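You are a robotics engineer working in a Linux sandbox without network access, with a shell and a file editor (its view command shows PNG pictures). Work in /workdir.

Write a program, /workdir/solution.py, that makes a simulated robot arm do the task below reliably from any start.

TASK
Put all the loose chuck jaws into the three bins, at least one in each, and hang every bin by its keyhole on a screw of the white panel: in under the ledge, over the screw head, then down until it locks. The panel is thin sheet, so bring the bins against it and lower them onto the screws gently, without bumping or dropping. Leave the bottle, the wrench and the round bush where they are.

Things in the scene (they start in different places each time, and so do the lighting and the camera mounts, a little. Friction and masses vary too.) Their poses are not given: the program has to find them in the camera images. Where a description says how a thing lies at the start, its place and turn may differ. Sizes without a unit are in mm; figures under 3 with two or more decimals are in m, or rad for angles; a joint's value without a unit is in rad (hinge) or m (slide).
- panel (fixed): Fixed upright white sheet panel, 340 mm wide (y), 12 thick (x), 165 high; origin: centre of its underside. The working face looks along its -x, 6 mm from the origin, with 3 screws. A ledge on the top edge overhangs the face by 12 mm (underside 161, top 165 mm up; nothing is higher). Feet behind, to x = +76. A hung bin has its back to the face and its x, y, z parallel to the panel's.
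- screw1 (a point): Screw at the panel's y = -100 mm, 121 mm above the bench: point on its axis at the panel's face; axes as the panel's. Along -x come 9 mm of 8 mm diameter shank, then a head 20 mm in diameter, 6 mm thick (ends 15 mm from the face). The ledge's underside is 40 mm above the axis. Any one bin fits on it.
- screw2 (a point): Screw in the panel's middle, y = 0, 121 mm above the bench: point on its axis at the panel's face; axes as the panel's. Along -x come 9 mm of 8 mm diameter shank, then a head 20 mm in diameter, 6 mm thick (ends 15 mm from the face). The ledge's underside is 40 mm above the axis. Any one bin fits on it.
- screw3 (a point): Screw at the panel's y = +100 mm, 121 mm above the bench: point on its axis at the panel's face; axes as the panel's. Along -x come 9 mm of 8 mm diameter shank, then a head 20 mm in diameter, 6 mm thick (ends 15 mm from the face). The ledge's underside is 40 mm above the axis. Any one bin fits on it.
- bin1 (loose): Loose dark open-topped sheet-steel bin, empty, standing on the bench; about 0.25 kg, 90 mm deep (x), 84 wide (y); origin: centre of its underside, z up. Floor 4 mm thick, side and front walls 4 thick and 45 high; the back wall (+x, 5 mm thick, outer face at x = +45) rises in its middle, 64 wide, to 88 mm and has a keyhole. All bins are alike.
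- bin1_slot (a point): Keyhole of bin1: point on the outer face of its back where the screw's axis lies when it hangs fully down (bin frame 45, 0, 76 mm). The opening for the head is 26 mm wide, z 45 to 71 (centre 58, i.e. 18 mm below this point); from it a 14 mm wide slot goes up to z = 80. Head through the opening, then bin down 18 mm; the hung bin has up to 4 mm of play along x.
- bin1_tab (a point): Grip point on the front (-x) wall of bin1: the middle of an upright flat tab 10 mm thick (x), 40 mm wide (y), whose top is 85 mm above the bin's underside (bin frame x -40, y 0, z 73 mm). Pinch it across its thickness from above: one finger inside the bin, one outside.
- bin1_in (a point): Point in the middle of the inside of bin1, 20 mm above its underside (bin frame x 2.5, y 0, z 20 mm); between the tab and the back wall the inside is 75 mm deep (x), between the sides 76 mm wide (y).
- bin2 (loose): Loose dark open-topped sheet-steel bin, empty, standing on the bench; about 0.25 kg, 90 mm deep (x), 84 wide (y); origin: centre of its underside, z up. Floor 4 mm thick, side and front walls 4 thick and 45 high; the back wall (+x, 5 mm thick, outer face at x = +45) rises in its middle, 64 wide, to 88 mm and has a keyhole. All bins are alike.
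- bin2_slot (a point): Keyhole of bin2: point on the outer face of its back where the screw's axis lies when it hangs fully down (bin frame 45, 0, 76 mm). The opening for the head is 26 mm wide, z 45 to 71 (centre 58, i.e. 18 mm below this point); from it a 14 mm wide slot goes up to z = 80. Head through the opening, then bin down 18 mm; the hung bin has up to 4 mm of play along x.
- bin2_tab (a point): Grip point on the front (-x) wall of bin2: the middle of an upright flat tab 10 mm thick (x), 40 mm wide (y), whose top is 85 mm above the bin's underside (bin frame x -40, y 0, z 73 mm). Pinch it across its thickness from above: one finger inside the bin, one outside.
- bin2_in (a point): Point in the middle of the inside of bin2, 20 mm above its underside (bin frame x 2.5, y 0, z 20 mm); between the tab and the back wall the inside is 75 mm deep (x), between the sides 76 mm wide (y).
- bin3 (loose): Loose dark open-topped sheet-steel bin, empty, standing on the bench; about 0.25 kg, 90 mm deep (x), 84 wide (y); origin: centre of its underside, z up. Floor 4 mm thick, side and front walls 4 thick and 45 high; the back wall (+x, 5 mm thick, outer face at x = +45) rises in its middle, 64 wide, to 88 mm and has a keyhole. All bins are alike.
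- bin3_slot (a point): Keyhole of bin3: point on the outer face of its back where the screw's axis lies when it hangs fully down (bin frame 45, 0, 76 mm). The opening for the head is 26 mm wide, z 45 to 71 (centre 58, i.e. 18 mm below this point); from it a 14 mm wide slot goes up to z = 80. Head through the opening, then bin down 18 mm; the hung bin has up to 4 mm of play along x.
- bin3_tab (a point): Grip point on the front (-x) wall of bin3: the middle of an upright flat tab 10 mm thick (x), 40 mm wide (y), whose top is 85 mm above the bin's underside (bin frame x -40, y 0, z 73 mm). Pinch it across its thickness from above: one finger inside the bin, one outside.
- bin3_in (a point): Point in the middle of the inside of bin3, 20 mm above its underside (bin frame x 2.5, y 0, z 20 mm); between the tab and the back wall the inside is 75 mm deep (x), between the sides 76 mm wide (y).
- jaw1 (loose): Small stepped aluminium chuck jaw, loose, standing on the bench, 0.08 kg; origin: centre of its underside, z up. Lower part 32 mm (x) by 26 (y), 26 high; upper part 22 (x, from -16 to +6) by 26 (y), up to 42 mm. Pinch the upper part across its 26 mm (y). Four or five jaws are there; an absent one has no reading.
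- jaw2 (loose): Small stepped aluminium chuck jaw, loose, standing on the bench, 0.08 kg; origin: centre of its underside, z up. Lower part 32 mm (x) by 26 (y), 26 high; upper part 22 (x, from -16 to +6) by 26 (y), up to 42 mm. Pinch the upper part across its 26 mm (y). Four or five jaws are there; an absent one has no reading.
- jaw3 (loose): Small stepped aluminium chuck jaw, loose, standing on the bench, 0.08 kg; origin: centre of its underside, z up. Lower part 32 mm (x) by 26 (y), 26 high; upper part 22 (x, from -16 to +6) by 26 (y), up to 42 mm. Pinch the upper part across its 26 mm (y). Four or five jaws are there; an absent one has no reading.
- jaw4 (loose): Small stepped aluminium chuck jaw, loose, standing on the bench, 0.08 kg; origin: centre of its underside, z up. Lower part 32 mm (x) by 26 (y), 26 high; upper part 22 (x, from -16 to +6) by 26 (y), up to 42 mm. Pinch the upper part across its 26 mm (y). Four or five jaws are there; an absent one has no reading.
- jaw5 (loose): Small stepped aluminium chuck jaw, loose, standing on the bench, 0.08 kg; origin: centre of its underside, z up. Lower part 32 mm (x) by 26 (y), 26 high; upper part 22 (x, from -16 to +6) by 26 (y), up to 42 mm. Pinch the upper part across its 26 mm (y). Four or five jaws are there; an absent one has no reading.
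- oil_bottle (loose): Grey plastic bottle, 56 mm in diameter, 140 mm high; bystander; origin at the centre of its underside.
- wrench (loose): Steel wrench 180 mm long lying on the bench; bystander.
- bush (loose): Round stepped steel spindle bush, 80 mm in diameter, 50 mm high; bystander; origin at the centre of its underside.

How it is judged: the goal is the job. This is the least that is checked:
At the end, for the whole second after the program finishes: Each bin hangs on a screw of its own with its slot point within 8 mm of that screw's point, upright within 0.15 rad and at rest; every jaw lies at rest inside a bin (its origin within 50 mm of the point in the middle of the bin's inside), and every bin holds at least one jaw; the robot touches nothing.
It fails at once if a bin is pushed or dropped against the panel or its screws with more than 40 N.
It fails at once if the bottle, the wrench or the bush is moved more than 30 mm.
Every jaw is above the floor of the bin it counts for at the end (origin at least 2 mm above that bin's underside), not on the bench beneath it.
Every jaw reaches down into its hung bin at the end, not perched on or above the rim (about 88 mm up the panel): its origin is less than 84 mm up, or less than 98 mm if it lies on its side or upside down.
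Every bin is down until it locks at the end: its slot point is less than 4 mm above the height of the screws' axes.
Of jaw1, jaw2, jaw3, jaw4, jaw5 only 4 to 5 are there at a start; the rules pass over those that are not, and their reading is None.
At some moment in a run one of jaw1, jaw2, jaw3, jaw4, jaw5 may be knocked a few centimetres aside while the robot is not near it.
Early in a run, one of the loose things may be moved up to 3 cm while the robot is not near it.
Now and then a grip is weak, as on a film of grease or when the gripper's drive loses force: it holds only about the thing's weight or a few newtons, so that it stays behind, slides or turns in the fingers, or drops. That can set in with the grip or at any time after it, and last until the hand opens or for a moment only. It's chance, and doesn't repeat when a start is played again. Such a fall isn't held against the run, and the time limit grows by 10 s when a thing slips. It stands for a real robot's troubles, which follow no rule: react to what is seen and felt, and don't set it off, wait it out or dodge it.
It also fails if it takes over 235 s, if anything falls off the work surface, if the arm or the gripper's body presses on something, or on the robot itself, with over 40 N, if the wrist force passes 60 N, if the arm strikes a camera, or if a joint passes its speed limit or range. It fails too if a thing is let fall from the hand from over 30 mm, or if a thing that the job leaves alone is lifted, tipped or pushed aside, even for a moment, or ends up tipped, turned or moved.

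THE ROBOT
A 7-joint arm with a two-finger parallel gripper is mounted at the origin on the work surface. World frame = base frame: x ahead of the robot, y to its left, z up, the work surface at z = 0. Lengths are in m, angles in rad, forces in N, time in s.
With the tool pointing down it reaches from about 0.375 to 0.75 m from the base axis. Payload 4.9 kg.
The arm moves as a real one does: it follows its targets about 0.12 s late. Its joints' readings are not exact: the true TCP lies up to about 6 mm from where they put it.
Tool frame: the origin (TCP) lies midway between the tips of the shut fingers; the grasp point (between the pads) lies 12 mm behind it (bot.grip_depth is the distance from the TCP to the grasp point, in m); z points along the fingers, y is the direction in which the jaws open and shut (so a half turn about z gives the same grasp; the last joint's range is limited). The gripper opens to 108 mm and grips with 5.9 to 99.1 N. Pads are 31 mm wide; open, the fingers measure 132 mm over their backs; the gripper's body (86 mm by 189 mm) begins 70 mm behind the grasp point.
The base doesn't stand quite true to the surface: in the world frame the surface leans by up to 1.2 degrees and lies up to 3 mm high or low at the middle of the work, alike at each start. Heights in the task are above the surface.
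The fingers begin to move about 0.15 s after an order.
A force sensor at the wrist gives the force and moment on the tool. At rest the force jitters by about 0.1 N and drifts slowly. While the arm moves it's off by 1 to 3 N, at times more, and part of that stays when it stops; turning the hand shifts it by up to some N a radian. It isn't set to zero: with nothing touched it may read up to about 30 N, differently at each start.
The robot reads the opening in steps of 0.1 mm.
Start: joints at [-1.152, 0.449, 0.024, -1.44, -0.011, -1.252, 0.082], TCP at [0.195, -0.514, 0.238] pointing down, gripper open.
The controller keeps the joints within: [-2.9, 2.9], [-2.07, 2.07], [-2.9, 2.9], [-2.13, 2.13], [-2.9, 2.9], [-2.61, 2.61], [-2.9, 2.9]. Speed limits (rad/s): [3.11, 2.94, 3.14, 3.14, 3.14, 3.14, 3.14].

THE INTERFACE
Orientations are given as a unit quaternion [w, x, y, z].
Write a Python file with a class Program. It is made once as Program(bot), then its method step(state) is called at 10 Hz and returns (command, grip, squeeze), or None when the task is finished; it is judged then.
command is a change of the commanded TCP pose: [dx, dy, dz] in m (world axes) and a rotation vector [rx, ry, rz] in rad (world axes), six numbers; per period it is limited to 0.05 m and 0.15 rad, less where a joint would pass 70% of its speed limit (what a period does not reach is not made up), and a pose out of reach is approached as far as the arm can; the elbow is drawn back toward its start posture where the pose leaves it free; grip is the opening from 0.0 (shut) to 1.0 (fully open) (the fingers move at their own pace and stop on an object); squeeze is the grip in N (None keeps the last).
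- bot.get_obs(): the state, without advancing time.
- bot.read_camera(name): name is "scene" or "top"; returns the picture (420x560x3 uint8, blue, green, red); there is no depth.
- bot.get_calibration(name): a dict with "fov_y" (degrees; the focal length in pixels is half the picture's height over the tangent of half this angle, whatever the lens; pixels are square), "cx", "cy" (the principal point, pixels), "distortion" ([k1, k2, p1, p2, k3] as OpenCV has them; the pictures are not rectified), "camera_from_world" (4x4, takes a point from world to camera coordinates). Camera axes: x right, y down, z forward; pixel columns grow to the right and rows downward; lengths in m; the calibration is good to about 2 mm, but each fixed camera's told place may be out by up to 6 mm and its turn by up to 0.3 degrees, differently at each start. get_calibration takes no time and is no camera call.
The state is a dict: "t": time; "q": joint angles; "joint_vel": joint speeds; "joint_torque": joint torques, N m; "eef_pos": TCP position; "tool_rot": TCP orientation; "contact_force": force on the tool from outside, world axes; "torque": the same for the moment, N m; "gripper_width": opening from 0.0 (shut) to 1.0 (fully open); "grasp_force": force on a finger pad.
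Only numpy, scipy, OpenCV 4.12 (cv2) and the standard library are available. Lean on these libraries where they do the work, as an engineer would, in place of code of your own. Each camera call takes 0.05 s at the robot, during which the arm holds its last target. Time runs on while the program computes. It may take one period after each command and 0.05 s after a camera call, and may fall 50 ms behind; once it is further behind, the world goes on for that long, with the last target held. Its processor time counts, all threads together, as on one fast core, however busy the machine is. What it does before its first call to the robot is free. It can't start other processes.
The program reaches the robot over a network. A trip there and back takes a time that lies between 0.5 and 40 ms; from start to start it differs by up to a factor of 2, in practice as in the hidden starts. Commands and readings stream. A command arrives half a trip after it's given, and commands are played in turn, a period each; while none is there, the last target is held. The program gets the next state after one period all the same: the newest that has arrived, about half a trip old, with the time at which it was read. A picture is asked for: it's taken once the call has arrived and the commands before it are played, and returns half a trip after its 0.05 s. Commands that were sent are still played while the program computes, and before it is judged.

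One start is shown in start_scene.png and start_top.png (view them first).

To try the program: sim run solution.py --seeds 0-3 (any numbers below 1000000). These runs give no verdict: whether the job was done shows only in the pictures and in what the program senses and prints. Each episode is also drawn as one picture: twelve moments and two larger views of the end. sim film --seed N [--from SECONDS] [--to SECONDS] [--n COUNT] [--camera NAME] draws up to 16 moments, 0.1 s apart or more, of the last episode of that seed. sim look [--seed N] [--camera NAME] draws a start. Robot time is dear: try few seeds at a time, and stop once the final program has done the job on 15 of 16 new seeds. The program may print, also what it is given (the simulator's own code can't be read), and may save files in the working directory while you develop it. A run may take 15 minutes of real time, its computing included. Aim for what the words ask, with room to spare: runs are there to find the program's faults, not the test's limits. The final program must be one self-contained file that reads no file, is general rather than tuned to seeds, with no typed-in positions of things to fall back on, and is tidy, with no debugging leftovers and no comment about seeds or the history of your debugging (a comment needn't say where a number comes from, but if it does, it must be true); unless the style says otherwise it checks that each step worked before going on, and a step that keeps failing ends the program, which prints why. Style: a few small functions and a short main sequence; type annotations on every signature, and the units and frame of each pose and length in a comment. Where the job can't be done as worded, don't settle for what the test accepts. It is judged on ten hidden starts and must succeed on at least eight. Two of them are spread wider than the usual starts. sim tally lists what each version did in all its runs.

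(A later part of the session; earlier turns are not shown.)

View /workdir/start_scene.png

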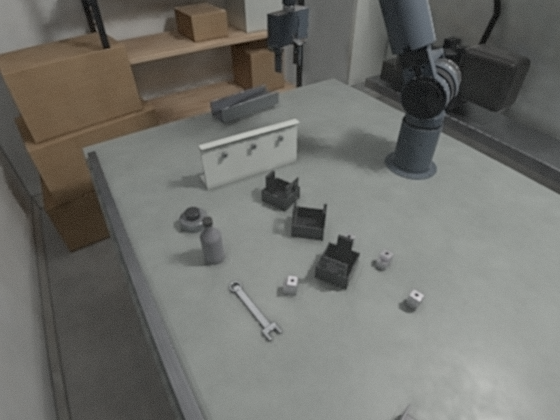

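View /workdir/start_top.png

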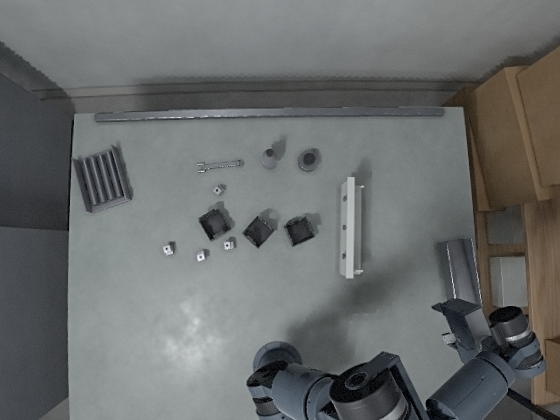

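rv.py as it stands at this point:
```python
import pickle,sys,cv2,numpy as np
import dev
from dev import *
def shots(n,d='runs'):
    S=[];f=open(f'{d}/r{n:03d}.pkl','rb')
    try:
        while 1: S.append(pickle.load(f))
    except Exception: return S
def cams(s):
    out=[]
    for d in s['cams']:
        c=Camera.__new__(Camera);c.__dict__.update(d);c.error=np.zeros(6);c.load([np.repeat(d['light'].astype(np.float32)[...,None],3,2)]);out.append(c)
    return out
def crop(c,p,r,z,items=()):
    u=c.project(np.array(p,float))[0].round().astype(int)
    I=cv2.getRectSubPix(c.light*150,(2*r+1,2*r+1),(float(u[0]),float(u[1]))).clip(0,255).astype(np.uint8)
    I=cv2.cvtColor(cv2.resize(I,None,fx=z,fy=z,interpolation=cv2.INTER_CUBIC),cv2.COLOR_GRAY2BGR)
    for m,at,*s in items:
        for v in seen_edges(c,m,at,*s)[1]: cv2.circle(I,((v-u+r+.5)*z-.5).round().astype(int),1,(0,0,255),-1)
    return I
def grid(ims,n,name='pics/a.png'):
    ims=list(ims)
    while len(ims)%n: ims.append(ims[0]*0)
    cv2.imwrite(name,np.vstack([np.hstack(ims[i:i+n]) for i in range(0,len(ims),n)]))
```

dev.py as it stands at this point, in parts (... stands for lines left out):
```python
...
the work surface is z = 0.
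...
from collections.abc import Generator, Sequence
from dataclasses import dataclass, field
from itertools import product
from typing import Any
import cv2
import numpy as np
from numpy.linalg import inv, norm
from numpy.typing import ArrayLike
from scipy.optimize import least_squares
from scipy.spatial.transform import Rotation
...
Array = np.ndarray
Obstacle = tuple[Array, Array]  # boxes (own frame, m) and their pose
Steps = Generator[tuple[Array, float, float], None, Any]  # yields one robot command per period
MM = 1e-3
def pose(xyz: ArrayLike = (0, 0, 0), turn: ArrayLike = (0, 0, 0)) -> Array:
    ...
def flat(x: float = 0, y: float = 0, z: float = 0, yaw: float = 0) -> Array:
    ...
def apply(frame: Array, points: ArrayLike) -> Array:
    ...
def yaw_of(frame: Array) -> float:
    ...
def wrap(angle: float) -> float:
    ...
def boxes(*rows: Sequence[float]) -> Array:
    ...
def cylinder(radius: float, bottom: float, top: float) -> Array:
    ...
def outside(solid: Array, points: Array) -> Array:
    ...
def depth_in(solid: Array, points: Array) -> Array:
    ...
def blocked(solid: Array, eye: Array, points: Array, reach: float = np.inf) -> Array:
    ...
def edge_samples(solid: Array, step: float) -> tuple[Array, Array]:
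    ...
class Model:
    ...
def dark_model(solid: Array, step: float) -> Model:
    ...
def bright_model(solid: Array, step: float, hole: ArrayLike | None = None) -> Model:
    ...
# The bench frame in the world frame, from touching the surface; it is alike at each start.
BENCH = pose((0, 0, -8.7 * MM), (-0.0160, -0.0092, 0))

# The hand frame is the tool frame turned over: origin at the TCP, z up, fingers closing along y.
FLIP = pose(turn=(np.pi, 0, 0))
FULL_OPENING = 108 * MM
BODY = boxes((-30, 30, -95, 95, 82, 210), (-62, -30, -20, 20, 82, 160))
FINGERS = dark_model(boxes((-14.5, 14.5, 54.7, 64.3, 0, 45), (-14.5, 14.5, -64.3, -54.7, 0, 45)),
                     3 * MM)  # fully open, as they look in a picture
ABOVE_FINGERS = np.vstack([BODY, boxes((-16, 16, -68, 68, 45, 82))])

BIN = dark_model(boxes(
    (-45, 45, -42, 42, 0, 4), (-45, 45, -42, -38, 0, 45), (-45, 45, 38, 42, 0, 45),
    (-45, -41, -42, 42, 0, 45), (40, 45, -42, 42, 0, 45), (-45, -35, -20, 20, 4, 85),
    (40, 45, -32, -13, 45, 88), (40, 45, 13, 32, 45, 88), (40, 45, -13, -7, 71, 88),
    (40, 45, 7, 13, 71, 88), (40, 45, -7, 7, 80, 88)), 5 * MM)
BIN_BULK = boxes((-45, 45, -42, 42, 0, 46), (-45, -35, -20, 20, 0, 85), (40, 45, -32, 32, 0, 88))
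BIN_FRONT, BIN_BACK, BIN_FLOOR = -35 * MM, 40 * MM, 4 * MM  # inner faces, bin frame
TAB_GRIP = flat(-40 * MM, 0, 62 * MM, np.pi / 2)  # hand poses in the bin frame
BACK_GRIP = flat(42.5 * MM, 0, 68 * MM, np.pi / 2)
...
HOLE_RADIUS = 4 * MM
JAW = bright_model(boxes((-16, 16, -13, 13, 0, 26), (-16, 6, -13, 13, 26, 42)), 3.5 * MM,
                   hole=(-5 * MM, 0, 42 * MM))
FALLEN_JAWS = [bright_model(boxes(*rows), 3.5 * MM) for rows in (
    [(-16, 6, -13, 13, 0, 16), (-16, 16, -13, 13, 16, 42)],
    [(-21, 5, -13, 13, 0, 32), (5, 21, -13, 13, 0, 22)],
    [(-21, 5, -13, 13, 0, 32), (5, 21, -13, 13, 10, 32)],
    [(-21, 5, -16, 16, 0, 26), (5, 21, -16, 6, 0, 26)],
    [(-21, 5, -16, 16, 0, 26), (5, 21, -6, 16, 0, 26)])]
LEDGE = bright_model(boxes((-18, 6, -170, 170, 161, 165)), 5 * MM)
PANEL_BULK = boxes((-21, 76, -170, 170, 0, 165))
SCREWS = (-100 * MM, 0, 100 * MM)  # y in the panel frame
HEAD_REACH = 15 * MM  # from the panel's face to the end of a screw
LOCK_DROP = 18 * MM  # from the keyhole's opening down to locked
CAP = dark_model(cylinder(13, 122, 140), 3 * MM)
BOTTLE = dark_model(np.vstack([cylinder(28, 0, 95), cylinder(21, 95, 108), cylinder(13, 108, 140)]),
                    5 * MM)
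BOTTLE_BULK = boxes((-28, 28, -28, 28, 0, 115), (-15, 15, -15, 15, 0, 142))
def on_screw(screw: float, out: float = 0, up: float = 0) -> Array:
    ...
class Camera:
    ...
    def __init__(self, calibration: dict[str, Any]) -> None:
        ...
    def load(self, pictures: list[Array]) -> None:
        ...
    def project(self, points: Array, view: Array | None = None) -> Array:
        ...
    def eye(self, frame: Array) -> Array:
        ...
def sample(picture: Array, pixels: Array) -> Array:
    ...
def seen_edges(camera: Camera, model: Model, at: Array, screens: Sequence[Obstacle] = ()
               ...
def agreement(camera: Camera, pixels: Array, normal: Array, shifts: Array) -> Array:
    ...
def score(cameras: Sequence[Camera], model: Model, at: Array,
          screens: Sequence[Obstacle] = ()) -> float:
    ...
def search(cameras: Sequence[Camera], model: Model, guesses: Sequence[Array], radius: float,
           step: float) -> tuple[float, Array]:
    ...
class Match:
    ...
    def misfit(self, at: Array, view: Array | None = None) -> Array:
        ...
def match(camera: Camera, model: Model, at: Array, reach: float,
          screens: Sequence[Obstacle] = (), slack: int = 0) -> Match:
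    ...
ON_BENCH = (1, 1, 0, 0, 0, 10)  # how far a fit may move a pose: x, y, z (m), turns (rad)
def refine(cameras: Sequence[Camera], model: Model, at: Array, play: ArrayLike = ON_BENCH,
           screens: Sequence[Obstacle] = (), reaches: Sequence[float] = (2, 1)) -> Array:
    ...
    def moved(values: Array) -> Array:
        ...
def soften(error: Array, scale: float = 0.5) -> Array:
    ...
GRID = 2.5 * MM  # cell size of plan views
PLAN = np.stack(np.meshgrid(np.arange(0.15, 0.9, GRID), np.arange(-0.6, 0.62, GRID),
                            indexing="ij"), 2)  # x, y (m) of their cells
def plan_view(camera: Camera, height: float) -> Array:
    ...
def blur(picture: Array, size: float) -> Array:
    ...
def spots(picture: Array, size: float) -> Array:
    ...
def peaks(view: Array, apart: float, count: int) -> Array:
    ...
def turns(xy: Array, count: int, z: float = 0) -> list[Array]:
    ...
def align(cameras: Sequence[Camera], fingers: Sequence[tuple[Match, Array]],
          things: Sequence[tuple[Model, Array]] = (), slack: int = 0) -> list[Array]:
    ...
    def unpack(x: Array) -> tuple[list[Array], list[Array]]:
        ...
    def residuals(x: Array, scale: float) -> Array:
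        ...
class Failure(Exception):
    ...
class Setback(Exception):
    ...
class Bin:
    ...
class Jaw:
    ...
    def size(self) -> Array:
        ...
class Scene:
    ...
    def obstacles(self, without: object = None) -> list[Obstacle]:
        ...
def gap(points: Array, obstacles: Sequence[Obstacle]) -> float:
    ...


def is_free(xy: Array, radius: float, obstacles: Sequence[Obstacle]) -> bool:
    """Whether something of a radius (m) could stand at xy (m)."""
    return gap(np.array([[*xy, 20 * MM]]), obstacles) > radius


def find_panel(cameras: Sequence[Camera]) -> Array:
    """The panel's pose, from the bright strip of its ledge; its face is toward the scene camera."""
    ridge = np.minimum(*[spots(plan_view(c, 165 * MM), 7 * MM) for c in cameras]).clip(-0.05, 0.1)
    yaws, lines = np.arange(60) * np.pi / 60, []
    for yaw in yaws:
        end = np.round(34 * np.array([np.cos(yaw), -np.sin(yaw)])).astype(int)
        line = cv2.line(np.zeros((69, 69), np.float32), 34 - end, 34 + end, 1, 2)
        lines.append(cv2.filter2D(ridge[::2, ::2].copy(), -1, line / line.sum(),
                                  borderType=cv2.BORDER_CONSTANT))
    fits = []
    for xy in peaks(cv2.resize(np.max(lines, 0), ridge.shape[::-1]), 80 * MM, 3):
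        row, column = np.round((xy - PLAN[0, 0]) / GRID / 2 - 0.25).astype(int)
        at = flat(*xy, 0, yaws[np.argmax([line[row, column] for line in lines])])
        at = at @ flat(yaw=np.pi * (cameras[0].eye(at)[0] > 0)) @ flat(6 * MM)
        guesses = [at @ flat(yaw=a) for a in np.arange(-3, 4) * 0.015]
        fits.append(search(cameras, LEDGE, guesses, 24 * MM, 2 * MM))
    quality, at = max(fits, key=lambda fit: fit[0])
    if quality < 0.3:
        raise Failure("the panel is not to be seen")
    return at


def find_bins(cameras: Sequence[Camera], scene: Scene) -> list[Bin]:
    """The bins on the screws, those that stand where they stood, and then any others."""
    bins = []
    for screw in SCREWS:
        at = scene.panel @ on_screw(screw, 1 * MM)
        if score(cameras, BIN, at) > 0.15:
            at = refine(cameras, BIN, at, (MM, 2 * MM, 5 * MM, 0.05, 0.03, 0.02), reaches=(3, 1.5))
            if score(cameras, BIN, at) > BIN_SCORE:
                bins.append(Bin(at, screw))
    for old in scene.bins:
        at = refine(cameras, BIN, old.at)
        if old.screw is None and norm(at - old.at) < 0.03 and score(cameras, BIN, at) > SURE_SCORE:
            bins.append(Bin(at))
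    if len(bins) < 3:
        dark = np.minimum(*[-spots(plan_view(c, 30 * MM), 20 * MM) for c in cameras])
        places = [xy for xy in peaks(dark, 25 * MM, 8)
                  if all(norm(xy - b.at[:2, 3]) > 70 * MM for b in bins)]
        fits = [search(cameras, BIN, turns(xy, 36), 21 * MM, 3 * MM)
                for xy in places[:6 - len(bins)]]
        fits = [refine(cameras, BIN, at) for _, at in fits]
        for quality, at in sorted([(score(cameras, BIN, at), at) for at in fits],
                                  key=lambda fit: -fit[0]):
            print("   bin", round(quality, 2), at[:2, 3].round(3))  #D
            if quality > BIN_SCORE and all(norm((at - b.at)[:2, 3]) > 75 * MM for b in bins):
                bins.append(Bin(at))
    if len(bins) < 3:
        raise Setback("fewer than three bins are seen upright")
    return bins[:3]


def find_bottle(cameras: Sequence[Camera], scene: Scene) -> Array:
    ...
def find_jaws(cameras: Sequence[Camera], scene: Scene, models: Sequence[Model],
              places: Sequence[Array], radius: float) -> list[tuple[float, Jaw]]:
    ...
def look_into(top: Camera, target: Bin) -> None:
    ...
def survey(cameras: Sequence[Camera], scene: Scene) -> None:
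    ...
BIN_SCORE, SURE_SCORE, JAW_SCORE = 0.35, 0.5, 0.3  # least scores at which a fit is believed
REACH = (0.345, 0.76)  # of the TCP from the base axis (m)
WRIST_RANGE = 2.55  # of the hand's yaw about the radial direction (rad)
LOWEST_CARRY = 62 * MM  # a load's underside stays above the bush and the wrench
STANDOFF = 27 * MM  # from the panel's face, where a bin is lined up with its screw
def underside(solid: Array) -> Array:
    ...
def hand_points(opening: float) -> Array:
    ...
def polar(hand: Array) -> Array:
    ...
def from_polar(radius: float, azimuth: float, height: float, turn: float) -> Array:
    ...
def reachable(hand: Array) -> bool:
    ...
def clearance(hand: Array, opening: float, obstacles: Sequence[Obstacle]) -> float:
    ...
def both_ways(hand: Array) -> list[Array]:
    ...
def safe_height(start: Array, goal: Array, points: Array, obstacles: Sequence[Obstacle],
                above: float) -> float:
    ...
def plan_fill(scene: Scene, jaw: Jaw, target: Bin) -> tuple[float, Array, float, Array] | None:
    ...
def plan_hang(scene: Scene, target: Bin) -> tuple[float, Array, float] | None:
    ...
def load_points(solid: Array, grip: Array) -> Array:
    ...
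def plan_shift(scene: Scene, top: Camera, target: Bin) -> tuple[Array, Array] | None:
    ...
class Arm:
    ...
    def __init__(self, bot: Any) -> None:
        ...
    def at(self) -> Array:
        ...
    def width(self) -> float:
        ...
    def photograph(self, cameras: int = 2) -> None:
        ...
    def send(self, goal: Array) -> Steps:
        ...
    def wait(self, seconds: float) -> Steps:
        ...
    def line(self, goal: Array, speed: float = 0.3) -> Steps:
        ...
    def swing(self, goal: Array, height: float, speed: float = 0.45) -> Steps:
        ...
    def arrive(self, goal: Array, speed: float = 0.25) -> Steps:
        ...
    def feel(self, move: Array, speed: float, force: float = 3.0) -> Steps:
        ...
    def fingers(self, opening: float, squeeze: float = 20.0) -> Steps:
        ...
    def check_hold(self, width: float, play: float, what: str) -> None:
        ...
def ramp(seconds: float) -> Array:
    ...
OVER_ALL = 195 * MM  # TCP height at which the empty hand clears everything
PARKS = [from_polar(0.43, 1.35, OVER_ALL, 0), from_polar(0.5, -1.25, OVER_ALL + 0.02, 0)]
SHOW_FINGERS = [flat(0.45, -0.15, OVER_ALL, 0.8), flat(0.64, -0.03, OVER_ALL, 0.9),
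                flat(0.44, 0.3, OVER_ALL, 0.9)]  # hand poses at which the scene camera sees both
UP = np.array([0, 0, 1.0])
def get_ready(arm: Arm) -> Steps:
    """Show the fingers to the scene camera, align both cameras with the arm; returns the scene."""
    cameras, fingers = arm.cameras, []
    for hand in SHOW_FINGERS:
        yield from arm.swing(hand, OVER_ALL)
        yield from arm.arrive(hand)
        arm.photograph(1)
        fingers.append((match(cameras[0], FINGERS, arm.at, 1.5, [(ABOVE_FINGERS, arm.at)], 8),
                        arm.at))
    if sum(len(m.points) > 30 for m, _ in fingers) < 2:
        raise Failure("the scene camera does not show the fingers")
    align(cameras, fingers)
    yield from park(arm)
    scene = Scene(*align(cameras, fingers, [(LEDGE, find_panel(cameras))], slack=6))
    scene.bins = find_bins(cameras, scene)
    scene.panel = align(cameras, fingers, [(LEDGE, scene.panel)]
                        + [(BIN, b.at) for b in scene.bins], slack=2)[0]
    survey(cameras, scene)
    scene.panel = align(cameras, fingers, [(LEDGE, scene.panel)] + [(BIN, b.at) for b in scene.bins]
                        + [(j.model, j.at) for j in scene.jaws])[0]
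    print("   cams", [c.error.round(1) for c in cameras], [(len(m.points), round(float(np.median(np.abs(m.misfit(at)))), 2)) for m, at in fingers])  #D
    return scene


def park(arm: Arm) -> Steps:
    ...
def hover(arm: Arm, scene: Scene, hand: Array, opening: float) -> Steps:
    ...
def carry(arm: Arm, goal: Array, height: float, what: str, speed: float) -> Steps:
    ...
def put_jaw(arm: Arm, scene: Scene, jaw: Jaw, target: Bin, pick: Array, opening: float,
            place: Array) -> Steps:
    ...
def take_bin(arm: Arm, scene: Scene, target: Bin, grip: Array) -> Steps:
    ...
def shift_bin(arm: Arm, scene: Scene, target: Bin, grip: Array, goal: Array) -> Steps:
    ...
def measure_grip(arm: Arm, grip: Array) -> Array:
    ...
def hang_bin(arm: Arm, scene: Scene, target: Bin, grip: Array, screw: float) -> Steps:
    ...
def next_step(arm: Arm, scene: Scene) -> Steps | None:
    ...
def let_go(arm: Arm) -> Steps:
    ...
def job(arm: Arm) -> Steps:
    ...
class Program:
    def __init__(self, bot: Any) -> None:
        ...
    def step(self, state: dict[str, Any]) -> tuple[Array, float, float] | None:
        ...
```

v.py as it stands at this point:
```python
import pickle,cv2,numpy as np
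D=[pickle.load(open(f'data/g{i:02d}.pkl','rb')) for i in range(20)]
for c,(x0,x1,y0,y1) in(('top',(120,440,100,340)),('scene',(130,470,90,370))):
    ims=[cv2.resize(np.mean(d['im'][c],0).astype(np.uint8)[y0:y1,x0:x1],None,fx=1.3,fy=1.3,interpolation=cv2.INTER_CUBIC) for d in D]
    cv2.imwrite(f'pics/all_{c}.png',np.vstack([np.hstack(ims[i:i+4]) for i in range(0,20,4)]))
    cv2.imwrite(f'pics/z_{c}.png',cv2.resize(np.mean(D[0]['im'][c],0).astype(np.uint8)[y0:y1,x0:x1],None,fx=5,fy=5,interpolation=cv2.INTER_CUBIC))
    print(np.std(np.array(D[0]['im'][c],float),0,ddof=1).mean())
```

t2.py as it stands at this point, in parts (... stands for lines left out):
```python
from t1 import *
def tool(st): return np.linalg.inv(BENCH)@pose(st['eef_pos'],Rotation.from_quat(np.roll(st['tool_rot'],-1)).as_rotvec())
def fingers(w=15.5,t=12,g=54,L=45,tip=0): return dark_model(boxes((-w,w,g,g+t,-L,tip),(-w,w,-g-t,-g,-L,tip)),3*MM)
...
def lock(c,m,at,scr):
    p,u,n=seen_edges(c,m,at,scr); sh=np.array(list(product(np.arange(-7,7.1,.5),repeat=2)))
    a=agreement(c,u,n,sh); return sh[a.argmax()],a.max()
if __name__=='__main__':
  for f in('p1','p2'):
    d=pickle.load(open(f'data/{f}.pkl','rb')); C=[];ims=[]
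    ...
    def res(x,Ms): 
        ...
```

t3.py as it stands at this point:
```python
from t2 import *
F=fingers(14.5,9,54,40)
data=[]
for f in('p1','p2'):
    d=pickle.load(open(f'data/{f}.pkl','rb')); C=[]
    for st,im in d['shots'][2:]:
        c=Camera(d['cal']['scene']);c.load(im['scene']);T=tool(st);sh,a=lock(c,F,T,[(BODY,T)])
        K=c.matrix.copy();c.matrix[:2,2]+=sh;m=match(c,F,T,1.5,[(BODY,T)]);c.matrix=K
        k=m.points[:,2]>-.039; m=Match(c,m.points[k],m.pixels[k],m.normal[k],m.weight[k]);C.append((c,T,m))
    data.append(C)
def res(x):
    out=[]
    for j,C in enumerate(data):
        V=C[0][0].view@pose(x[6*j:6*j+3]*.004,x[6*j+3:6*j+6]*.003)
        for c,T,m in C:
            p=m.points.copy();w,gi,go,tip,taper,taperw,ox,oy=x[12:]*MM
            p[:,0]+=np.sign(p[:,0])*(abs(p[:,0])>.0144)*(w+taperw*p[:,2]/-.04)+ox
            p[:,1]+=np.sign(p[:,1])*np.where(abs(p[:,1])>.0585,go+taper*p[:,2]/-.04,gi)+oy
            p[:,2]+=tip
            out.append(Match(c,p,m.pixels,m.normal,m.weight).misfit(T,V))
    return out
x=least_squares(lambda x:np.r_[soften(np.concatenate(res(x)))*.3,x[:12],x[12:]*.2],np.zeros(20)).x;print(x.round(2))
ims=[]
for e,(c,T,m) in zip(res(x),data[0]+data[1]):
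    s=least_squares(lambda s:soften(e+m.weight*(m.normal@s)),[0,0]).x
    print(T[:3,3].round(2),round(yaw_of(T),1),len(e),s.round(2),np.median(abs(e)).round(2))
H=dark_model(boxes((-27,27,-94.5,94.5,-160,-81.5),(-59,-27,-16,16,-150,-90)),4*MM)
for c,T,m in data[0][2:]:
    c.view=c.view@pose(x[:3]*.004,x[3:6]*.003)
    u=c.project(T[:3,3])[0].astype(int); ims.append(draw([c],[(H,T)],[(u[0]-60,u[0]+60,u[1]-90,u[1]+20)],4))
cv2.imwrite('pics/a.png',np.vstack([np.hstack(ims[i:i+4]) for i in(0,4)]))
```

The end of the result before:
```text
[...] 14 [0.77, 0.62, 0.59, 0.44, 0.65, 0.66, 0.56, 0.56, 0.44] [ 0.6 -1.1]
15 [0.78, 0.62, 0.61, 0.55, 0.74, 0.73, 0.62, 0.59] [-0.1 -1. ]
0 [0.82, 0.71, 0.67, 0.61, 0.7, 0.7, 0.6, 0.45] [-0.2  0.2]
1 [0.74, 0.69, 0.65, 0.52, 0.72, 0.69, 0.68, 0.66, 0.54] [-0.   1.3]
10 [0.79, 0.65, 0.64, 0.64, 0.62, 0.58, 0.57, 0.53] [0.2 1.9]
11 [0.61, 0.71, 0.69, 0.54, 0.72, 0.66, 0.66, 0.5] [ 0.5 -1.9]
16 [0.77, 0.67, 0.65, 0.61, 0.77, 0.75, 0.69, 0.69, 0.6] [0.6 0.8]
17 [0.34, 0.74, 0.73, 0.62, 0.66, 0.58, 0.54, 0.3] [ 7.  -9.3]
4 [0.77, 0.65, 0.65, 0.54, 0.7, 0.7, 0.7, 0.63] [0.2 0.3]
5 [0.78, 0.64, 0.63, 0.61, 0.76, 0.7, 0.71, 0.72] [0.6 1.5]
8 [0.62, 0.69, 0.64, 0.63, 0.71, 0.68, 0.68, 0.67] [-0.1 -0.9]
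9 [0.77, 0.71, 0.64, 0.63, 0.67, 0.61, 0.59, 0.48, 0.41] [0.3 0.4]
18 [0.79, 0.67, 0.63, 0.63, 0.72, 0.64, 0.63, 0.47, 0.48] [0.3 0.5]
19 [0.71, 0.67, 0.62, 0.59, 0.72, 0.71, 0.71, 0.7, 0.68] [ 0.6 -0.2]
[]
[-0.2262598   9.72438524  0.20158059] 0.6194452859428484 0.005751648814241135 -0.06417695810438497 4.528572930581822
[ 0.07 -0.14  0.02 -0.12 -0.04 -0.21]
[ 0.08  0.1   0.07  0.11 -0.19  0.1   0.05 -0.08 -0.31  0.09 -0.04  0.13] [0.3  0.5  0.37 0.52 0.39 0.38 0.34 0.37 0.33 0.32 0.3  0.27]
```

```bash
cd /workdir; python3 - <<'E'
s=open('dev.py').read()
a=s.index('def find_panel');b=s.index('def find_bins')
s=s[:a]+'''def find_panel(cameras: Sequence[Camera]) -> Array:
    """The panel's pose, from the bright strip of its ledge; its face is toward the scene camera."""
    side, top = cameras
    ridge = spots(plan_view(top, 165 * MM), 7 * MM).clip(-0.05, 0.1)
    yaws, lines = np.arange(60) * np.pi / 60, []
    for yaw in yaws:
        end = np.round(34 * np.array([np.cos(yaw), -np.sin(yaw)])).astype(int)
        line = cv2.line(np.zeros((69, 69), np.float32), 34 - end, 34 + end, 1, 2)
        lines.append(cv2.filter2D(ridge[::2, ::2].copy(), -1, line / line.sum(),
                                  borderType=cv2.BORDER_CONSTANT))
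    fits = []
    for xy in peaks(cv2.resize(np.max(lines, 0), ridge.shape[::-1]), 60 * MM, 5):
        row, column = np.round((xy - PLAN[0, 0]) / GRID / 2 - 0.25).astype(int)
        at = flat(*xy, 0, yaws[np.argmax([line[row, column] for line in lines])])
        at = at @ flat(yaw=np.pi * (side.eye(at)[0] > 0)) @ flat(6 * MM)
        guesses = [at @ flat(yaw=a) for a in np.arange(-3, 4) * 0.015]
        from_top, at = search([top], LEDGE, guesses, 30 * MM, 2 * MM)
        fits.append((min(from_top, search([side], LEDGE, [at], 30 * MM, 2 * MM)[0]), at))
    print("   panel", sorted(round(f[0], 2) for f in fits))  #D
    quality, at = max(fits, key=lambda fit: fit[0])
    if quality < 0.3:
        raise Failure("the panel is not to be seen")
    return at


'''+s[b:]
s=s.replace('find_panel(cameras))], slack=6','find_panel(cameras))], slack=8')
open('dev.py','w').write(s)
E
cat > t7.py <<'E'
from rv import *
import io,contextlib
for i in range(20):
    d=pickle.load(open(f'data/g{i:02d}.pkl','rb'))
    C=[Camera(d['cal'][c]) for c in('scene','top')]
    for c,n in zip(C,('scene','top')): c.load(d['im'][n][:2])
    if len(sys.argv)>1: print(find_panel(C)[:2,3].round(3),end='')
def tool(st): return inv(BENCH)@pose(st['eef_pos'],Rotation.from_quat(np.roll(st['tool_rot'],-1)).as_rotvec())@FLIP
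data=[]
for f in('p1','p2'):
  with contextlib.redirect_stdout(io.StringIO()):
    d=pickle.load(open(f'data/{f}.pkl','rb'))
    C=[Camera(d['cal'][c]) for c in('scene','top')]
    for c,n in zip(C,('scene','top')): c.load(d['shots'][0][1][n])
    sc=Scene(*align(C,[],[(LEDGE,find_panel(C))],slack=8));sc.bins=find_bins(C,sc)
    sc.panel=align(C,[],[(LEDGE,sc.panel)]+[(BIN,b.at) for b in sc.bins],slack=2)[0];sc.bins=[];survey(C,sc)
    T=[(LEDGE,sc.panel)]+[(BIN,b.at) for b in sc.bins]+[(j.model,j.at) for j in sc.jaws]
    P=align(C,[],T);M=[[match(c,m,at,1.5) for c in C] for (m,_),at in zip(T,P)]
    F=[]
    for st,im in d['shots'][2:]:
        c=Camera(d['cal']['scene']);c.load(im['scene']);H=tool(st);m=match(c,FINGERS,H,1.5,[(ABOVE_FINGERS,H)],8)
        if len(m.points)>55: F.append((m,H))
    data.append((C,P,M,F))
def res(x):
    out=[];fin=[];pri=[x[:14]*.2];k=14
    w,gi,go,tip,taper,taperw,ox,oy=x[:8]*MM
    for C,P,M,F in data:
        V=[pose(.005*v[:3],.004*v[3:])@c.told for c,v in zip(C,x[k:k+12].reshape(2,6))];pri.append(x[k:k+12]);k+=12
        for at,ms in zip(P,M):
            at=at@flat(x[k]*MM,x[k+1]*MM,0,x[k+2]*.01);k+=3
            out+=[m.misfit(at,v) for m,v in zip(ms,V)]
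        for m,H in F:
            p=m.points.copy()
            p[:,0]+=np.sign(p[:,0])*(abs(p[:,0])>.0144)*(w+taperw*p[:,2]/.045)+ox
            p[:,1]+=np.sign(p[:,1])*np.where(abs(p[:,1])>.0595,go+taper*p[:,2]/.045,gi)+oy
            p[:,2]+=tip
            fin.append(Match(m.camera,p,m.pixels,m.normal,m.weight).misfit(H,V[0]))
    return out,fin,pri
x=np.zeros(14+sum(12+3*len(d[1]) for d in data))
for sc in(5,.5):
    def r(x): o,f,p=res(x);return np.concatenate([.3*soften(np.concatenate(o+f),sc)]+p)
    x=least_squares(r,x,method='lm').x
print('w,gi,go,tip,taper,taperw,ox,oy',x[:8].round(2));print(res(x)[2][1:])
for e,(m,T) in zip(res(x)[1],data[0][3]+data[1][3]):
    s=least_squares(lambda s:soften(e+m.weight*(m.normal@s)),[0,0]).x
    print(T[:3,3].round(2),round(yaw_of(T),1),len(e),s.round(2),np.median(abs(e)).round(2))
E
python3 t7.py 1
```

```text
   panel [0.03, 0.05, 0.13, 0.17, 0.8]
[ 0.412 -0.355]   panel [0.02, 0.03, 0.05, 0.06, 0.74]
[ 0.418 -0.308]   panel [0.03, 0.04, 0.05, 0.08, 0.74]
[ 0.438 -0.333]   panel [0.03, 0.03, 0.06, 0.14, 0.77]
[ 0.524 -0.188]   panel [0.05, 0.07, 0.14, 0.16, 0.71]
[ 0.438 -0.383]   panel [0.02, 0.05, 0.08, 0.11, 0.73]
[ 0.471 -0.278]   panel [0.03, 0.06, 0.06, 0.24, 0.77]
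[ 0.574 -0.185]   panel [0.06, 0.12, 0.14, 0.28, 0.53]
[ 0.424 -0.367]   panel [0.04, 0.05, 0.06, 0.2, 0.6]
[ 0.505 -0.233]   panel [0.03, 0.08, 0.11, 0.25, 0.74]
[ 0.533 -0.25 ]   panel [0.04, 0.04, 0.15, 0.18, 0.77]
[ 0.478 -0.297]   panel [0.02, 0.08, 0.1, 0.31, 0.52]
[ 0.462 -0.299]   panel [0.04, 0.08, 0.26, 0.27, 0.65]
[ 0.541 -0.192]   panel [0.05, 0.06, 0.07, 0.09, 0.74]
[ 0.476 -0.314]   panel [0.03, 0.05, 0.09, 0.25, 0.72]
[ 0.513 -0.345]   panel [0.02, 0.02, 0.04, 0.05, 0.74]
[ 0.42  -0.385]   panel [0.03, 0.05, 0.07, 0.13, 0.73]
[ 0.416 -0.273]   panel [0.05, 0.07, 0.11, 0.24, 0.48]
[ 0.434 -0.411]   panel [-0.06, 0.08, 0.13, 0.18, 0.73]
[ 0.476 -0.366]   panel [-0.0, 0.23, 0.25, 0.25, 0.66]
[ 0.529 -0.277]w,gi,go,tip,taper,taperw,ox,oy [ 0.36 -1.    0.17  5.76  1.6  -0.71 -0.93  0.11]
[array([-0.36348195, -0.45484236, -0.67269339, -0.19412496,  0.57578997,
        0.26361495, -0.52635032, -1.20730111, -0.22904655,  1.06114872,
       -0.42135102,  0.58998014]), array([-1.01310259,  0.69084633, -1.05976857, -0.2067175 , -0.49798339,
        1.85032911,  0.09619433, -0.73084094, -0.35170355,  0.8487741 ,
       -0.2978241 ,  0.67018781])]
[ 0.42 -0.12  0.2 ] 0.4 74 [-0.22  0.03] 0.18
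[ 0.6  -0.15  0.2 ] 0.4 73 [0.04 0.04] 0.15
[ 0.7 -0.   0.2] 0.6 69 [ 0.17 -0.28] 0.21
[0.4  0.05 0.16] 0.7 73 [-0.29  0.26] 0.24
[0.4  0.25 0.15] 0.7 84 [0.04 0.16] 0.1
[0.45 0.42 0.15] 0.4 59 [-0.2  -0.31] 0.31
[0.25 0.4  0.15] 0.2 72 [0.37 0.11] 0.37
[ 0.42 -0.12  0.2 ] 0.4 75 [-0.18  0.07] 0.26
[ 0.6  -0.15  0.2 ] 0.4 74 [ 0.07 -0.09] 0.19
[ 0.7 -0.   0.2] 0.6 71 [ 0.19 -0.29] 0.15
[0.4  0.05 0.16] 0.7 74 [-0.3  0.3] 0.28
[0.6  0.25 0.17] 0.8 58 [-0.04 -0.52] 0.18
[0.6  0.25 0.17] -2.2 57 [ 0.11 -0.93] 0.31
[0.4  0.25 0.15] 0.7 67 [0.03 0.41] 0.22
[0.4  0.25 0.15] -0.6 56 [-0.19  0.07] 0.13
[0.45 0.42 0.15] 0.4 62 [-0.09 -0.07] 0.15
[0.25 0.4  0.15] 0.2 78 [0.16 0.37] 0.35
```

```bash
cd /workdir; python3 - <<'E'
s=open('dev.py').read()
s=s.replace('(-14.5, 14.5, 54.7, 64.3, 0, 45), (-14.5, 14.5, -64.3, -54.7, 0, 45)','(-14.5, 14.5, 54, 65, 0, 45), (-14.5, 14.5, -65, -54, 0, 45)')
open('dev.py','w').write(s)
E
python3 t5.py 0 | grep -v '^   [bij]'; sed -i 's/p\[:,2\]+=tip/p[:,2]+=0*tip/' t7.py; python3 t7.py; python3 - <<'E'
from rv import *
C=cams(shots(0)[5]);print('as run',align(C,[],[]) if 0 else refine(C,LEDGE,find_panel(C))[:2,3])
E
```

```text
0.99 [array([0., 0., 0., 0., 0., 0.]), array([0., 0., 0., 0., 0., 0.])] [(75, 0.36, 0.3), (68, 0.73, 0.5), (67, 0.42, 0.4)]
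1.01 [array([ 0.2, -0.9, -1.2,  0.5, -0.1, -0.3]), array([0., 0., 0., 0., 0., 0.])] [(75, 0.17, -0.01), (68, 0.22, 0.06), (67, 0.2, 0.11)]
   panel [0.03, 0.06, 0.14, 0.17, 0.8]
1.42 [array([ 0.1, -1. , -1.1,  0.3,  0. , -0.5]), array([ 0.6, -0.3,  0.2,  0.4,  0.5, -0. ])] [(75, 0.19, 0.04), (68, 0.26, 0.13), (67, 0.2, 0.1)]
3.03 [array([ 0.1, -1. , -1.1,  0.3,  0. , -0.5]), array([ 0.6, -0.3,  0.2,  0.4,  0.5, -0. ])] [(75, 0.19, 0.04), (68, 0.26, 0.13), (67, 0.2, 0.1)]
3.17 [array([ 0.2, -1.1, -0.7, -0.1, -0.1, -0.6]), array([ 0. , -0.9, -1.2,  0.8, -0.2, -0.3])] [(75, 0.22, 0.2), (68, 0.4, 0.22), (67, 0.26, 0.07)]
3.6 [array([ 0.2, -1.1, -0.7, -0.1, -0.1, -0.6]), array([ 0. , -0.9, -1.2,  0.8, -0.2, -0.3])] [(75, 0.22, 0.2), (68, 0.4, 0.22), (67, 0.26, 0.07)]
3.87 [array([ 0.3, -1.2, -0.7, -0.2, -0.2, -0.6]), array([ 0. , -0.9, -1.1,  0.8, -0.2, -0.2])] [(75, 0.23, 0.2), (68, 0.39, 0.22), (67, 0.25, 0.07)]
[ 0.40425752 -0.35328872]
[ 0.4043 -0.3533] [array([0.3, 0.7]), array([ 0.4, -0.4])] [np.float64(-0.11), np.float64(-0.17)] [0.84, 0.8]
[ 0.5064 -0.052 ] [array([-0.5,  0. ]), array([0.5, 0.1])] [np.float64(0.14), np.float64(-0.05)] [0.63, 0.71]
[0.6499 0.2086] [array([ 0.1, -0.1]), array([-0.,  0.])] [np.float64(0.11), np.float64(-0.09)] [0.7, 0.72]
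[0.5438 0.1087] [array([ 0. , -0.1]), array([-0.1,  0.2])] [np.float64(0.1), np.float64(-0.19)] [0.66, 0.56]
[0.5957 0.3471] [array([-0.2, -0.4]), array([0.6, 0.4])] [np.float64(-0.22), np.float64(-0.21)] [0.69, 0.72]
[0.4641 0.4266] [array([-0.1, -0.1]), array([-0. ,  0.1])] [np.float64(-0.03), np.float64(-0.13)] [0.6, 0.79]
[0.3161 0.3831] [array([0.1, 0.3]), array([ 0.1, -0.2])] [np.float64(0.03), np.float64(-0.0)] [0.39, 0.78]
[0.4211 0.201 ] [array([1. , 0.8]), array([-0.2, -0.9])] [np.float64(0.01), np.float64(-0.29)] [0.25, 0.75]
6.5833 [[0.63, 0.71], [0.7, 0.72], [0.66, 0.56]]
23.7917 [[0.62, 0.7], [0.7, 0.72], [0.66, 0.56]]
39.0583 [[0.62, 0.7], [0.69, 0.72], [0.66, 0.55]]
53.225 [[0.62, 0.71], [0.7, 0.72], [0.66, 0.57]]
66.3 [[0.62, 0.71], [0.7, 0.72], [0.64, 0.53]]
82.2667 [[0.62, 0.7], [-0.04, -0.01], [0.65, 0.53]]
95.5167 [[0.62, 0.71], [-0.01, 0.01], [0.64, 0.53]]
   held 0.67 [ 0.1  2.1 -0.6] [-0.003  0.024 -0.005] 123
113.2 [[0.04, -0.03], [-0.01, -0.04], [0.69, 0.52]]
   held 0.53 [0.3 2.  1.7] [ 0.082 -0.001  0.016] 144
130.9417 [[0.01, 0.03], [-0.01, -0.0], [0.01, -0.02]]
136.625 [[-0.0, 0.01], [-0.01, -0.01], [0.01, 0.0]]
w,gi,go,tip,taper,taperw,ox,oy [ 0.29 -0.15 -0.6   0.    1.7  -0.16 -0.74  0.07]
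[array([-0.33336516, -1.54168198, -1.21335141, -0.60772645,  0.57431785,
        0.15827272,  0.07118836, -0.90253732, -1.59756322,  0.81497317,
       -0.16279801,  0.36487122]), array([-1.07027904, -0.45875207, -1.61053784, -0.6918859 , -0.40546292,
        1.77171337,  0.61676701, -0.42113544, -1.70885048,  0.5288541 ,
        0.00916551,  0.53686832])]
[ 0.42 -0.12  0.2 ] 0.4 76 [-0.21 -0.23] 0.25
[ 0.6  -0.15  0.2 ] 0.4 75 [-0.   -0.23] 0.14
[ 0.7 -0.   0.2] 0.6 72 [ 0.09 -0.4 ] 0.2
[0.4  0.05 0.16] 0.7 75 [-0.25  0.09] 0.22
[0.4  0.25 0.15] 0.7 86 [0.12 0.15] 0.16
[0.4  0.25 0.15] -0.6 57 [-0.13 -0.1 ] 0.14
[0.45 0.42 0.15] 0.4 62 [-0.14 -0.1 ] 0.21
[0.25 0.4  0.15] 0.2 74 [0.63 0.12] 0.6
[ 0.42 -0.12  0.2 ] 0.4 78 [-0.18 -0.21] 0.27
[ 0.6  -0.15  0.2 ] 0.4 75 [ 0.02 -0.34] 0.21
[ 0.7 -0.   0.2] 0.6 74 [ 0.13 -0.43] 0.23
[0.4  0.05 0.16] 0.7 77 [-0.32  0.22] 0.31
[0.6  0.25 0.17] 0.8 60 [-0.06 -0.49] 0.18
[0.6  0.25 0.17] -2.2 63 [ 0.1  -0.93] 0.29
[0.4  0.25 0.15] 0.7 70 [0.04 0.28] 0.18
[0.4  0.25 0.15] -0.6 60 [-0.08  0.02] 0.1
[0.45 0.42 0.15] 0.4 67 [-0.04 -0.03] 0.16
[0.25 0.4  0.15] 0.2 81 [0.3  0.32] 0.38
   panel [0.03, 0.05, 0.11, 0.17, 0.8]
as run [ 0.40179238 -0.35732684]
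```

```bash
cd /workdir; cat > t8.py <<'E'
from rv import *
import io,contextlib
from multiprocessing import Pool
def f(i):
  with contextlib.redirect_stdout(io.StringIO()):
    d=pickle.load(open(f'data/g{i:02d}.pkl','rb'))
    C=[Camera(d['cal'][c]) for c in('scene','top')]
    for c,n in zip(C,('scene','top')): c.load(d['im'][n][:2])
    sc=Scene(*align(C,[],[(LEDGE,find_panel(C))],slack=8))
    sc.bins=find_bins(C,sc)
    sc.panel=align(C,[],[(LEDGE,sc.panel)]+[(BIN,b.at) for b in sc.bins],slack=2)[0]
    sc.bins=find_bins(C,sc);sc.bottle=find_bottle(C,sc)
    view = plan_view(C[1], 42 * MM)
    holes = np.minimum(-spots(view, 1.6 * MM), 2 * spots(view, 6 * MM) + 0.05)
    pk=peaks(holes, 12 * MM, 30)
    J=find_jaws(C,sc,[JAW],pk,3*MM)
    def alt(j):
        h=apply(j.at,[-.005,0,0]);return max(search(C,JAW,[flat(h[0],h[1],0,yaw_of(j.at)+k*np.pi/2+e)@flat(.005) for e in(-.1,0,.1)],.002,.001)[0] for k in(1,2,3))
  print(i,sc.bottle[:2,3].round(2),' '.join(f"[{norm(pk-j.at[:2,3],axis=1).argmin()}|{score(C[:1],JAW,j.at):.2f} {score(C[1:],JAW,j.at):.2f} {q-alt(j):.2f}]" for q,j in J[:6]))
  return [crop(c,j.at[:3,3]+[0,0,.03],12,7,[(JAW,j.at)]) for q,j in J[3:5] for c in C]
R=Pool(4).map(f,range(20));grid(sum(R,[]),12)
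E
export OMP_NUM_THREADS=1 OPENBLAS_NUM_THREADS=1; python3 t8.py | sort -n
python3 - <<'E'
from rv import *
S=shots(0)
for s in S[:3]:
    c=cams(s)[0];c.view=cams(S[5])[0].view
    for z in(88,92,94,96,98,100,104):
        m=dark_model(boxes((-25,25,-40,40,z,200)),3*MM);p,u,n=seen_edges(c,m,s['at']);k=p[:,2]<z*MM+1e-4
        k&=abs(p[:,1])<.039
        print(z,round(float((sample(c.slope,u[k][None])[0]*n[k]).sum(1).mean()),3),end='; ')
    print()
E
```

View /workdir/pics/a.png

```text
0 [0.8  0.02] [0|0.61 0.76 0.14] [3|0.67 0.69 0.13] [1|0.38 0.78 0.07] [2|0.12 0.76 0.07] [8|0.33 0.18 -0.04] [6|0.13 0.29 0.08]
1 [0.79 0.03] [3|0.78 0.62 0.16] [2|0.69 0.68 0.15] [4|0.72 0.62 0.12] [1|0.61 0.70 0.14] [0|0.31 0.72 0.11] [26|0.27 0.18 0.01]
2 [0.78 0.02] [1|0.60 0.77 0.06] [0|0.60 0.76 0.12] [2|0.40 0.72 0.09] [3|0.39 0.70 0.07] [4|0.19 0.58 -0.01] [16|0.19 0.21 0.09]
3 [ 0.75 -0.01] [0|0.58 0.79 0.09] [3|0.63 0.68 0.07] [1|0.49 0.76 0.13] [2|0.28 0.71 0.04] [5|0.18 0.27 0.10] [18|0.33 0.07 0.03]
4 [0.74 0.02] [1|0.63 0.77 0.10] [2|0.64 0.76 0.12] [0|0.61 0.77 0.12] [3|0.52 0.73 0.05] [4|0.18 0.26 0.04] [5|0.08 0.33 0.06]
5 [0.76 0.04] [0|0.79 0.70 0.11] [2|0.71 0.70 0.06] [1|0.68 0.72 0.14] [3|0.70 0.69 0.12] [14|0.18 0.26 -0.00] [10|0.11 0.27 0.01]
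6 [0.72 0.06] [5|0.70 0.63 0.20] [1|0.49 0.75 0.08] [0|0.55 0.69 0.09] [3|0.36 0.67 0.07] [2|0.14 0.73 0.03] [20|0.03 0.30 0.01]
7 [0.75 0.06] [1|0.80 0.71 0.13] [3|0.75 0.74 0.16] [2|0.65 0.69 0.13] [0|0.58 0.73 0.07] [4|0.56 0.69 0.14] [9|0.28 0.23 0.01]
8 [0.76 0.05] [2|0.75 0.65 0.14] [3|0.78 0.57 0.12] [1|0.67 0.66 0.11] [0|0.74 0.57 0.08] [16|0.23 0.11 0.00] [8|0.06 0.28 0.01]
9 [0.79 0.03] [1|0.59 0.73 0.15] [3|0.47 0.72 0.12] [4|0.58 0.59 0.08] [2|0.15 0.77 0.02] [0|0.07 0.73 0.01] [6|0.21 0.29 0.11]
10 [0.77 0.06] [4|0.63 0.58 0.16] [0|0.34 0.80 0.07] [1|0.40 0.69 0.05] [2|0.46 0.59 0.07] [10|0.15 0.19 0.09] [29|-0.01 0.34 0.02]
11 [0.78 0.07] [0|0.67 0.62 0.11] [5|0.61 0.61 0.15] [3|0.54 0.64 0.15] [6|0.33 0.62 0.11] [29|0.15 0.20 0.05] [26|0.20 0.15 0.06]
12 [0.77 0.11] [1|0.69 0.76 0.12] [2|0.67 0.77 0.10] [0|0.67 0.76 0.12] [3|0.50 0.71 0.09] [6|0.46 0.16 0.08] [12|0.38 0.15 0.06]
13 [0.76 0.04] [1|0.74 0.68 0.16] [0|0.65 0.71 0.07] [2|0.57 0.77 0.13] [3|0.08 0.77 0.00] [7|0.43 0.21 0.11] [14|0.11 0.26 0.06]
14 [0.76 0.05] [4|0.59 0.57 0.09] [0|0.57 0.47 0.06] [3|0.33 0.65 0.09] [1|0.20 0.74 0.10] [2|0.04 0.77 0.09] [8|0.22 0.30 0.05]
15 [0.74 0.07] [1|0.69 0.77 0.12] [0|0.66 0.79 0.08] [17|0.66 0.60 0.09] [2|0.63 0.58 0.02] [3|0.43 0.72 0.06] [18|0.32 0.20 0.05]
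16 [ 0.77 -0.  ] [2|0.77 0.77 0.17] [1|0.72 0.78 0.18] [4|0.65 0.73 0.11] [3|0.61 0.76 0.07] [0|0.43 0.78 0.08] [6|0.20 0.31 0.09]
17 [0.76 0.04] [2|0.75 0.62 0.11] [7|0.57 0.60 0.09] [0|0.53 0.63 0.01] [11|0.11 0.46 0.06] [8|0.16 0.24 -0.01] [20|0.16 0.19 0.01]
18 [0.8  0.07] [0|0.74 0.69 0.11] [3|0.72 0.56 0.12] [1|0.71 0.54 0.07] [2|0.45 0.50 0.02] [8|0.35 0.60 0.09] [22|0.08 0.44 0.08]
19 [0.76 0.07] [0|0.73 0.71 0.11] [2|0.77 0.64 0.15] [3|0.70 0.70 0.11] [1|0.68 0.72 0.10] [4|0.62 0.73 0.08] [7|0.22 0.30 0.01]
88 0.19; 92 0.167; 94 0.118; 96 0.094; 98 0.109; 100 0.117; 104 0.01; 
88 0.022; 92 -0.022; 94 -0.053; 96 -0.061; 98 -0.023; 100 0.064; 104 0.197; 
88 -0.006; 92 -0.009; 94 -0.012; 96 -0.003; 98 0.042; 100 0.123; 104 0.167;
```

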